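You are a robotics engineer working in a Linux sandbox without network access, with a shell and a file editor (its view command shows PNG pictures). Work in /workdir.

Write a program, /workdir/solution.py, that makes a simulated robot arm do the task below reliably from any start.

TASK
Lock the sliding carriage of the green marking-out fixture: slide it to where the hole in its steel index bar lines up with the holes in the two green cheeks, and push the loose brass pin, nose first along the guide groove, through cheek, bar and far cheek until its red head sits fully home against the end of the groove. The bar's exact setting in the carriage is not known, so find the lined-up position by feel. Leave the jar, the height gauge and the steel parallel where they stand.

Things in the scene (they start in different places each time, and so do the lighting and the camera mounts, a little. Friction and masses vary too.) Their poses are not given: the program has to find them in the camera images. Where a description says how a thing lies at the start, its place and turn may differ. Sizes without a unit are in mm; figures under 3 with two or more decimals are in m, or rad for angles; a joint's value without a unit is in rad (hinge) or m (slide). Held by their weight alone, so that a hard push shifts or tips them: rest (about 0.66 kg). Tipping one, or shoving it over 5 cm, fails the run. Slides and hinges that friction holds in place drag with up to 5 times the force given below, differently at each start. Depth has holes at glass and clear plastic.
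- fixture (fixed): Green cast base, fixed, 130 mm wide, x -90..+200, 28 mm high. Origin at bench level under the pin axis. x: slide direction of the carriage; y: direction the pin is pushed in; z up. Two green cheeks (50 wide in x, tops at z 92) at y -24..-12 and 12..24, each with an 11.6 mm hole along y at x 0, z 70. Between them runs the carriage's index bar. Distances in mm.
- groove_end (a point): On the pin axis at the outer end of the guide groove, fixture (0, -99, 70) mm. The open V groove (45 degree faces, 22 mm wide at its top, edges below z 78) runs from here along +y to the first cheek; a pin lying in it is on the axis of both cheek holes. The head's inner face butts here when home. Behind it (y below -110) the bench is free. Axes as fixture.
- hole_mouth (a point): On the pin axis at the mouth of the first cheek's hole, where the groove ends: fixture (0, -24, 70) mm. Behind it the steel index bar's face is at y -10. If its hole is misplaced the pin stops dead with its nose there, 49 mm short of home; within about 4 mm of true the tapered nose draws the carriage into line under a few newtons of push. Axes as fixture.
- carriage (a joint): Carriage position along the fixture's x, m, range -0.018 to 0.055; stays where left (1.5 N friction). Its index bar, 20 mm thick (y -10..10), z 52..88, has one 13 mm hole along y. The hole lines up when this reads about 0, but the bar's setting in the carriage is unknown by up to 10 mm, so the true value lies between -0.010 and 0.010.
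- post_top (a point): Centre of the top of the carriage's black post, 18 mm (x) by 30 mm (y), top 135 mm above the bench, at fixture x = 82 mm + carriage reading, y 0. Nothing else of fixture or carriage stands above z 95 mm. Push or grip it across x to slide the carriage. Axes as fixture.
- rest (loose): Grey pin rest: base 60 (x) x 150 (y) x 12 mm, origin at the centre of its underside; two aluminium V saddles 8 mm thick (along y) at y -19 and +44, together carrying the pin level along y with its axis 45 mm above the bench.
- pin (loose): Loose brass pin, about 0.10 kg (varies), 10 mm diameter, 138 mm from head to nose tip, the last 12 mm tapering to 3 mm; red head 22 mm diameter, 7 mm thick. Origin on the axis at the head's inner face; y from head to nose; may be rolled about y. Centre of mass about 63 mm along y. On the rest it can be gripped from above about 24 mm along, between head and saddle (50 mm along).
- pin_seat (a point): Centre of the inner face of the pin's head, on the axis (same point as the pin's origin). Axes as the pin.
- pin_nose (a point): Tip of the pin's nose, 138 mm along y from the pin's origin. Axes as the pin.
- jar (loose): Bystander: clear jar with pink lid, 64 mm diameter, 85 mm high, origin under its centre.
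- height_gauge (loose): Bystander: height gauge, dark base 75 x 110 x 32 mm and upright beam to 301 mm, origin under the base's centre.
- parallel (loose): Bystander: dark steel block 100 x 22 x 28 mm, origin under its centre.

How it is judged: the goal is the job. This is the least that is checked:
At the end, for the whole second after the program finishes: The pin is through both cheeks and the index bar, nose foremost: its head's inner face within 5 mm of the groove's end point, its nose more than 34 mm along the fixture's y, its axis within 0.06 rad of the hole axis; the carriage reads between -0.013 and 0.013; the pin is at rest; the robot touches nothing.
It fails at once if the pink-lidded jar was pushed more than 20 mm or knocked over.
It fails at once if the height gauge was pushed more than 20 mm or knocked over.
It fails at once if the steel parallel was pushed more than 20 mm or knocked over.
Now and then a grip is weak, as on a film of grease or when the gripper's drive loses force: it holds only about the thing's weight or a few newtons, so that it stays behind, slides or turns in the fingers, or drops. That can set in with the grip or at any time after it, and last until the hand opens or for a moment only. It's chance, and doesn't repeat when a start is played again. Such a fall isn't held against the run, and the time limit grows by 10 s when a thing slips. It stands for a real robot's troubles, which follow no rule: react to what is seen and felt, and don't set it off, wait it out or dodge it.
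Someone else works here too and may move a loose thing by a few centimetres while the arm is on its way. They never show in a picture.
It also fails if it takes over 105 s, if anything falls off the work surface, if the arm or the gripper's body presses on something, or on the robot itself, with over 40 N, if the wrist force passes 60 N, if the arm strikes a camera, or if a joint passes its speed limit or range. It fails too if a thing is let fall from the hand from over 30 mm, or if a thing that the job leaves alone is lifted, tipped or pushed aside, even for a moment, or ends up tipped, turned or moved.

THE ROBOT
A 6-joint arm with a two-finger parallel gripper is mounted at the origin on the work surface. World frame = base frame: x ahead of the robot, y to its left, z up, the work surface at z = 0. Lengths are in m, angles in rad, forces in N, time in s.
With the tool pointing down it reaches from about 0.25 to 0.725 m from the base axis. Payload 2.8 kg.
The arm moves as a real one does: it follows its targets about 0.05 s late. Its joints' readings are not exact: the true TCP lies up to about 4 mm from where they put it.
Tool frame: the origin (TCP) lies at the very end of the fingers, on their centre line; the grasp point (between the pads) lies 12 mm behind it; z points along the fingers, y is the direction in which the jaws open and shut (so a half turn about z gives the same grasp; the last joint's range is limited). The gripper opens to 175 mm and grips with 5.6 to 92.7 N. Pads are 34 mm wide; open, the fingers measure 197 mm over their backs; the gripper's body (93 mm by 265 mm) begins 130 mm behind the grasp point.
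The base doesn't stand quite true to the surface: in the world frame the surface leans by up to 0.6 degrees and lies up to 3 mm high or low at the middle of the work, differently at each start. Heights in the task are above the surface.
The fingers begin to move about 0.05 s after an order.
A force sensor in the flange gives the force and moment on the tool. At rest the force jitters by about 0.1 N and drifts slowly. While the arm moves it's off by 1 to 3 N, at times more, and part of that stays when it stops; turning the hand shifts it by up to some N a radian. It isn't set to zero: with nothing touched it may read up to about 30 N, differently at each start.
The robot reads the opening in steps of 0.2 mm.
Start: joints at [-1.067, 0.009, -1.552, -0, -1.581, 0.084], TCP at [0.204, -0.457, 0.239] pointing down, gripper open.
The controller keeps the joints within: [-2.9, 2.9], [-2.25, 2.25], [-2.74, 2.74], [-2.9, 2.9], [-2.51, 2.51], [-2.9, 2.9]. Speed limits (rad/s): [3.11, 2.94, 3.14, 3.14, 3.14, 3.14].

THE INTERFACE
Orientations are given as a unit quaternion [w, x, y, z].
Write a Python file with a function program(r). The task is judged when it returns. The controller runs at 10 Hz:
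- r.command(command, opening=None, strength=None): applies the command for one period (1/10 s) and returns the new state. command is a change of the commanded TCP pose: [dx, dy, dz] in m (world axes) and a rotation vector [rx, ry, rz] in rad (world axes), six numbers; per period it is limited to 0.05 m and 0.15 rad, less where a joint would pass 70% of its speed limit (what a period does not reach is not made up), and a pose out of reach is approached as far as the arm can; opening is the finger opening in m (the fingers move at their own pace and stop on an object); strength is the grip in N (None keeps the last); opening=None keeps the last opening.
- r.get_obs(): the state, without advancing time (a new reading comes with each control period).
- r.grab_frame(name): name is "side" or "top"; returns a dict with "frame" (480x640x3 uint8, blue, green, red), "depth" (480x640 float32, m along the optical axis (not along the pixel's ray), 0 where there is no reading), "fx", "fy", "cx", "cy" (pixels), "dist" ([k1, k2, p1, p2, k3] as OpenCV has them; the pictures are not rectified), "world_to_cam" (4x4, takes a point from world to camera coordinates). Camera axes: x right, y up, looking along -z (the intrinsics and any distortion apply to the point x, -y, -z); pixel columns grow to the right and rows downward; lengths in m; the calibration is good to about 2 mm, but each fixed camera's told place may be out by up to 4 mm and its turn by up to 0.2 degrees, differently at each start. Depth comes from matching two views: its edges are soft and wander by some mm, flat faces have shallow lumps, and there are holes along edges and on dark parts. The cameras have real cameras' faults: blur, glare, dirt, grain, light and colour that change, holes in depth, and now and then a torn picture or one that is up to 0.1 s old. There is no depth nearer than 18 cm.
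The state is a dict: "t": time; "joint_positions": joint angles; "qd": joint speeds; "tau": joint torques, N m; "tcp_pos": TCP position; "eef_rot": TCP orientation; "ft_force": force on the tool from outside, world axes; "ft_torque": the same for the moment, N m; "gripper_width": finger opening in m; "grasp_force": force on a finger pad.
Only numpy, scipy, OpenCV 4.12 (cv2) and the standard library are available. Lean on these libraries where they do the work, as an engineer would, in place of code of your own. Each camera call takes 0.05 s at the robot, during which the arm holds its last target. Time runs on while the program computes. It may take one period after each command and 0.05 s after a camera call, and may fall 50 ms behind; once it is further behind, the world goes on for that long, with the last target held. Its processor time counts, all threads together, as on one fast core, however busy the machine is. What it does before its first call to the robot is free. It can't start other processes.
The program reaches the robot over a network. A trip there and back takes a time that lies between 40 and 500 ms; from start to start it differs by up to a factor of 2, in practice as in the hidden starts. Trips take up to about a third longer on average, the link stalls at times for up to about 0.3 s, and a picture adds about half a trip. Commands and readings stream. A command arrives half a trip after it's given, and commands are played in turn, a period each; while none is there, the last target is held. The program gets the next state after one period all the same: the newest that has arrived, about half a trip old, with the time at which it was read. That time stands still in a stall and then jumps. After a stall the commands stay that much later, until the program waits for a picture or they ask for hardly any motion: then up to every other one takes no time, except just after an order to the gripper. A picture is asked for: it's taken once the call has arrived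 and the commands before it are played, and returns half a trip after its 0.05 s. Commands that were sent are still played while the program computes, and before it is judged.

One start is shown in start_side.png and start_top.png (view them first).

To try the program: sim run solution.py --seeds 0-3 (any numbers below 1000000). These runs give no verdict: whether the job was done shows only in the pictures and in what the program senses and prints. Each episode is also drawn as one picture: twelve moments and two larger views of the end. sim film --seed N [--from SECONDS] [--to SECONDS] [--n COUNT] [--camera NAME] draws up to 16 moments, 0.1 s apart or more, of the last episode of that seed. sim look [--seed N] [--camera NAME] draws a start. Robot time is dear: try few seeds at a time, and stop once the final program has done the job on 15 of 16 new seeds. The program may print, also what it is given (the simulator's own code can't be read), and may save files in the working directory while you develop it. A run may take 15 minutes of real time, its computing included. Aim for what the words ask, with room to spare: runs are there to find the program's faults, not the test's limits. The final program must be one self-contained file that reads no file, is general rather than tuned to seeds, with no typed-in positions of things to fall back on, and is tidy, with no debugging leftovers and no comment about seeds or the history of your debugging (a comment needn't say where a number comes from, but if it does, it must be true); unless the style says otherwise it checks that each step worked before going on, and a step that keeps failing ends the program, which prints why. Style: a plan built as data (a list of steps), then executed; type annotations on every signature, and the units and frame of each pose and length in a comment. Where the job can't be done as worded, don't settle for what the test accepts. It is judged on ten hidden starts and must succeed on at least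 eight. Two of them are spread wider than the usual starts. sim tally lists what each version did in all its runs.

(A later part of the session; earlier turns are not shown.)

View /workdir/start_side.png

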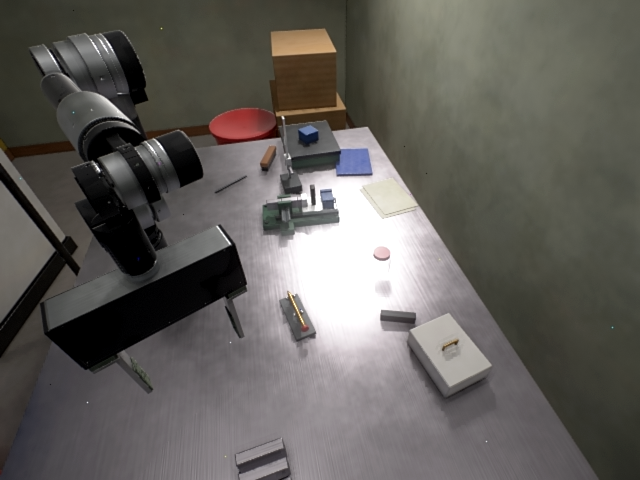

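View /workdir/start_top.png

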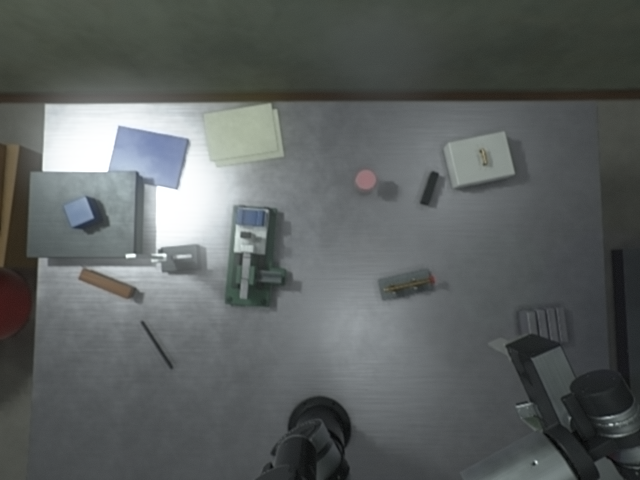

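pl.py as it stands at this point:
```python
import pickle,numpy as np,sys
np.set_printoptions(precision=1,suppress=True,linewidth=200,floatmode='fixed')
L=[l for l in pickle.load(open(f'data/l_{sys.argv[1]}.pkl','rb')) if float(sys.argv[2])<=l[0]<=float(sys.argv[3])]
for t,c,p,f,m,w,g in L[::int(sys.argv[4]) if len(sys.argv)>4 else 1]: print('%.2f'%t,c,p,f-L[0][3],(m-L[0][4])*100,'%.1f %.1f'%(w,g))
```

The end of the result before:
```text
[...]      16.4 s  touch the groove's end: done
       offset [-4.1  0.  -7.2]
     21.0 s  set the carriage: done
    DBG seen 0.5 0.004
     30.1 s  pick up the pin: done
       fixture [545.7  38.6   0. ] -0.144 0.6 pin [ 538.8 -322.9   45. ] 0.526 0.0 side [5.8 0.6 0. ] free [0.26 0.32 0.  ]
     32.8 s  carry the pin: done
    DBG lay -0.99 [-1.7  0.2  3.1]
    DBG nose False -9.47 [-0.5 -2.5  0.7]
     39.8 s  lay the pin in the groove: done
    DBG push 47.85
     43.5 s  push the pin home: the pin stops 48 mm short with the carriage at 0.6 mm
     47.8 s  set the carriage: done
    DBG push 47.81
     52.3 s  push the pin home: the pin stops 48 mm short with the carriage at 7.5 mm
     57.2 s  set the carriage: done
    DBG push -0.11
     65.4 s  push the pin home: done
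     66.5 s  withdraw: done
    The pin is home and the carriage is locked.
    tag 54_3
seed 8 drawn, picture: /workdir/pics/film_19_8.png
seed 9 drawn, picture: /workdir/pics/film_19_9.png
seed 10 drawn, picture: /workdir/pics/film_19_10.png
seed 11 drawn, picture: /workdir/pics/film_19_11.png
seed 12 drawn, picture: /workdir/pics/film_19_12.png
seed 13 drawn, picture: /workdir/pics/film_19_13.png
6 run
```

```bash
cd /workdir; python3 pl.py 53_6 18 21 2| cut -c1-150;echo; python3 pl.py 53_6 24 30 3| cut -c1-150; echo; python3 pl.py 60_6 28 36.5 2; sim film --seed 12 --from 29 --to 35 --n 12 --camera side
```

```text
18.09 [   0.0 -124.0  155.8] [   0.4 -123.6  127.7] [0.0 0.0 0.0] [0.0 0.0 0.0] 0.4 0.0
18.30 [   3.6 -120.3  160.8] [   1.3 -123.4  159.9] [-0.4  0.3  1.8] [-0.7 -3.3 -0.1] 0.4 0.0
18.50 [ 29.7 -93.0 160.8] [   7.5 -118.8  163.6] [-2.2 -0.7 -0.5] [-18.2  18.4  -0.5] 23.8 0.0
18.69 [ 69.8 -51.2 160.8] [ 36.0 -89.4 163.3] [-0.8 -1.3  0.7] [-9.8 11.0  0.3] 49.3 0.0
18.90 [105.1 -14.5 160.8] [ 78.3 -45.0 162.3] [-0.2  0.1 -0.8] [ 2.7 -2.7 -0.2] 50.0 0.0
18.97 [119.0  -0.0 160.8] [ 91.0 -31.6 161.9] [ 0.5  1.5 -0.8] [  9.7 -10.5   0.1] 50.0 0.0
19.26 [119.0  -0.0 144.3] [116.8  -3.7 159.6] [-0.7 -0.2  0.5] [1.5 2.0 1.5] 50.0 0.0
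19.48 [119.0  -0.0 117.6] [119.8  -0.4 157.9] [-0.6 -0.1  2.1] [ 0.9 -1.4  0.4] 50.0 0.0
19.71 [119.0  -0.0 113.0] [118.3  -0.5 124.2] [-0.6 -0.8 -1.0] [-1.7  4.6 -1.5] 50.0 0.0
19.89 [119.0  -0.0 113.0] [118.2  -0.3 112.2] [-0.7 -0.1 -1.1] [ 0.1 -2.3 -0.4] 50.0 0.0
20.10 [119.0  -0.0 113.0] [118.3  -0.5 112.3] [-0.6 -0.1 -0.5] [-0.6 -0.5  1.1] 50.0 0.0
20.29 [119.0  -0.0 113.0] [118.3  -0.5 112.3] [-0.8 -0.3 -0.5] [-1.1 -0.5 -0.0] 48.3 0.0
20.49 [119.0  -0.0 113.0] [118.9  -0.6 112.4] [-0.5 -1.0 -3.1] [-20.2  25.1  67.8] 18.2 30.0
20.69 [119.0  -0.0 113.0] [118.9  -0.6 112.4] [-1.4 -1.4 -5.4] [-33.6  45.9  67.5] 18.2 30.0
20.88 [116.1  -0.0 113.0] [118.9  -0.6 112.4] [ -1.0  -1.9 -15.1] [-50.1  37.1  68.2] 18.2 30.0

24.00 [ 81.4   0.0 113.0] [ 81.4  -0.8 112.7] [0.0 0.0 0.0] [0.0 0.0 0.0] 18.2 30.0
24.29 [ 81.4   0.0 113.0] [ 82.6   0.2 116.8] [-2.9  7.5 32.8] [197.5  55.4 -65.2] 44.1 0.0
24.58 [ 81.4   0.0 113.0] [ 82.3   0.1 115.8] [-2.7  7.0 33.0] [197.3  54.7 -65.7] 44.9 0.0
24.90 [ 81.4   0.0 144.3] [ 82.0   0.0 120.1] [-3.2  7.6 30.8] [196.9  57.8 -65.1] 44.9 0.0
25.19 [ 82.1  -3.9 160.8] [ 83.0   0.7 160.0] [-2.5  7.5 34.2] [198.0  51.9 -65.8] 44.9 0.0
25.50 [ 91.0 -59.3 160.8] [ 83.9 -12.2 162.1] [-4.1  9.5 33.1] [220.6  59.9 -66.1] 40.1 0.0
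25.78 [ 107.3 -160.4  160.8] [ 93.5 -79.5 162.5] [-2.2  8.6 32.7] [204.1  54.5 -66.3] 39.9 0.0
26.08 [ 124.7 -268.7  160.8] [ 111.4 -186.6  163.8] [-2.6  7.8 34.1] [204.6  53.3 -65.8] 39.9 0.0
26.37 [ 136.7 -342.7  160.8] [ 127.7 -286.1  163.6] [-2.1  8.0 31.8] [199.8  57.2 -66.4] 39.9 0.0
26.68 [ 139.2 -358.2  156.0] [ 137.1 -347.5  162.2] [-2.6 10.0 32.3] [219.6  64.7 -68.9] 39.9 0.0
27.00 [ 139.2 -358.2  106.2] [ 140.2 -358.7  155.2] [-2.5  8.6 34.7] [206.4  53.5 -68.2] 39.9 0.0
27.29 [ 139.2 -358.2   88.0] [ 138.1 -358.8  102.7] [-2.5  8.9 31.2] [208.8  62.6 -68.5] 39.9 0.0
27.57 [ 139.2 -358.2   88.0] [ 138.5 -359.0   87.8] [-1.8  8.4 33.6] [207.9  57.5 -66.8] 39.9 0.0
28.83 [ 142.0 -359.7   88.0] [ 141.3 -358.9   90.2] [-2.2  9.1 33.5] [208.3  60.2 -69.8] 39.9 0.0
29.14 [ 142.0 -359.7   88.0] [ 144.1 -359.4   89.9] [-2.3  8.3 33.0] [209.3  60.1 -68.3] 39.9 0.0
29.44 [ 142.0 -359.7   88.0] [ 143.2 -359.2   89.3] [-2.3  8.6 33.4] [209.1  59.5 -69.5] 39.9 0.0

28.04 [   9.2 -359.9   42.8] [   9.2 -360.0   43.7] [0.0 0.0 0.0] [0.0 0.0 0.0] 34.1 0.0
28.23 [   9.2 -359.9   40.6] [   9.3 -359.9   42.2] [-0.1 -0.0  0.4] [ 0.6 -3.2  1.4] 34.1 0.0
28.43 [   9.2 -359.9   38.9] [   9.2 -359.9   39.9] [0.1 0.1 0.2] [ 0.9 -0.3  1.5] 34.1 0.0
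28.63 [   9.2 -359.9   36.7] [   9.3 -359.9   38.2] [ 0.0  0.0 -0.1] [ 1.8 -2.6  0.1] 34.1 0.0
28.83 [   9.2 -359.9   34.9] [   9.2 -359.9   36.0] [0.2 0.3 0.1] [-0.5 -0.9  1.9] 34.1 0.0
29.04 [   9.2 -359.9   33.5] [   9.2 -359.9   34.1] [0.0 0.0 0.1] [ 0.4 -2.6  3.2] 34.1 0.0
29.08 [   9.2 -359.9   33.5] [   9.1 -359.9   33.8] [-0.3  0.5 -0.1] [ 1.0 -1.1  2.0] 34.1 0.0
29.43 [   9.2 -359.9   33.5] [   9.1 -359.9   33.6] [-0.1  0.3  0.3] [ 0.1 -1.1  2.7] 34.1 0.0
29.64 [   9.2 -359.9   33.5] [   9.2 -359.7   33.6] [-0.3  0.1 -0.0] [-0.1 -1.9  1.5] 34.1 0.0
29.83 [   9.2 -359.9   33.5] [   9.2 -359.7   33.5] [-0.1 -0.1  0.5] [-4.2 16.3 11.7] 9.4 30.0
30.04 [   9.2 -359.9   33.5] [   9.2 -359.7   33.6] [-1.0 -0.2  0.7] [-2.2 25.9 12.2] 9.4 30.0
30.24 [   9.2 -359.9   43.5] [   9.0 -359.6   33.6] [ 0.6 -0.6 -0.4] [-10.1  -6.5   7.6] 9.4 30.0
30.43 [   9.2 -359.9   53.5] [   8.3 -359.5   46.4] [-0.4 -0.0 -1.3] [-3.0  0.0  2.4] 9.4 30.0
30.63 [   9.2 -359.9   69.4] [   9.2 -359.6   56.4] [-0.0 -0.0 -2.2] [-3.7 -3.8  2.7] 9.4 30.0
30.82 [   9.2 -359.9  107.7] [   8.3 -359.4   77.9] [-0.5  1.2 -2.9] [-3.7 -1.6  2.6] 9.4 30.0
31.02 [   9.2 -359.9  146.1] [   9.6 -359.6  121.9] [ 0.4  0.2 -1.4] [-3.6 -1.4  0.1] 9.4 30.0
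31.24 [   9.2 -359.9  162.0] [  10.2 -359.7  157.5] [-0.1  0.3  0.4] [0.8 1.2 0.8] 9.4 30.0
31.42 [   8.5 -343.2  162.0] [  10.0 -358.4  163.3] [ 0.4 -0.9 -0.2] [-13.6  -6.9   0.8] 9.4 30.0
31.64 [   6.5 -298.4  162.0] [   6.4 -329.0  162.3] [ 0.7 -1.5 -1.0] [-12.0  -2.6   0.3] 9.4 30.0
31.83 [   4.0 -239.7  162.0] [   4.4 -278.8  163.0] [ 0.9 -0.5 -1.3] [-0.4 -4.8  0.2] 9.4 30.0
32.02 [   1.6 -185.8  162.0] [   2.0 -221.3  163.4] [ 0.2  1.0 -1.5] [ 6.5 -4.6  1.4] 9.4 30.0
32.24 [   0.2 -153.7  162.0] [   1.5 -168.5  163.6] [ 0.5  1.3 -1.2] [21.4 -4.8  0.5] 9.4 30.0
32.44 [  -0.0 -149.5  162.0] [  -0.4 -148.4  163.5] [-0.3  1.8 -1.3] [19.6 -1.0  1.3] 9.4 30.0
32.58 [  -0.0 -149.5  162.0] [  -0.2 -148.4  162.9] [ 0.2  0.9 -1.7] [6.9 0.8 2.7] 9.4 30.0
32.84 [  -0.0 -149.5  162.0] [  -0.1 -148.9  162.3] [-0.2  0.6 -1.1] [ 7.0 -1.2  1.9] 9.4 30.0
33.04 [  -0.0 -149.5  162.0] [  -0.1 -149.3  162.2] [-0.4  0.7 -1.3] [ 7.9 -1.7  1.2] 9.4 30.0
33.23 [  -0.0 -149.5  155.8] [  -0.1 -149.6  162.0] [-0.3  0.4 -1.4] [ 8.7 -1.0  1.0] 9.4 30.0
33.44 [  -0.0 -149.5  139.0] [   0.3 -149.5  150.7] [-0.3  1.2 -0.3] [ 6.2 -0.1  2.0] 9.4 30.0
33.64 [  -0.0 -149.5  116.1] [  -0.2 -149.6  129.3] [-0.1  1.2 -1.5] [ 7.0 -1.2  2.7] 9.4 30.0
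33.83 [  -0.0 -149.5   93.1] [  -0.3 -149.6  106.3] [ 0.0  0.3 -0.6] [ 7.1 -3.2  2.2] 9.4 30.0
34.03 [  -0.0 -149.5   76.3] [  -0.3 -149.6   85.1] [ 0.1  0.3 -2.0] [ 6.2 -3.4  2.0] 9.4 30.0
34.21 [  -0.0 -149.5   70.2] [  -0.7 -149.6   73.4] [-2.4  0.5  2.7] [30.9 67.5 22.3] 9.4 30.0
34.43 [  -0.0 -149.5   70.2] [  -0.3 -149.8   70.7] [-3.5 -1.2  4.3] [ 1.9 87.7 29.0] 9.4 30.0
34.64 [  -0.0 -149.5   73.2] [  -0.1 -149.7   70.6] [-3.8 -1.2  4.0] [  0.7 102.5  32.3] 9.4 30.0
34.84 [  -0.0 -149.5   76.2] [  -0.8 -149.9   72.5] [-1.6  0.8  0.9] [34.9 48.5 17.8] 9.4 30.0
35.04 [  -0.0 -149.5   76.2] [   0.0 -149.8   74.9] [-0.3  0.7 -1.4] [8.6 3.0 2.2] 9.4 30.0
35.24 [  -0.0 -149.5   76.2] [   0.1 -149.8   75.9] [ 0.3  0.3 -1.3] [7.7 0.2 2.0] 9.4 30.0
35.43 [  -0.0 -149.5   76.2] [   0.1 -149.8   76.3] [ 0.0  0.5 -1.2] [8.5 0.3 1.0] 9.4 30.0
35.64 [  -0.0 -149.5   76.2] [   0.1 -149.8   76.4] [ 0.3  0.6 -1.3] [ 7.6 -1.1  1.6] 9.4 30.0
35.83 [  -0.0 -149.5   74.6] [   0.0 -149.8   76.4] [-0.0  0.8 -1.2] [ 7.1 -0.2  2.2] 9.4 30.0
36.04 [  -0.0 -149.5   73.8] [   0.2 -149.6   76.4] [-0.2  0.8 -1.2] [7.9 1.3 2.5] 9.4 30.0
36.24 [  -0.0 -149.5   73.3] [   0.8 -149.5   75.8] [-0.3  0.9 -1.1] [ 7.1 -0.9  1.9] 9.4 30.0
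36.33 [  -0.0 -149.5   72.8] [   0.5 -149.5   75.1] [-0.4  1.4 -0.9] [9.4 6.3 5.5] 9.4 30.0
picture: /workdir/pics/part_0_12.png
```

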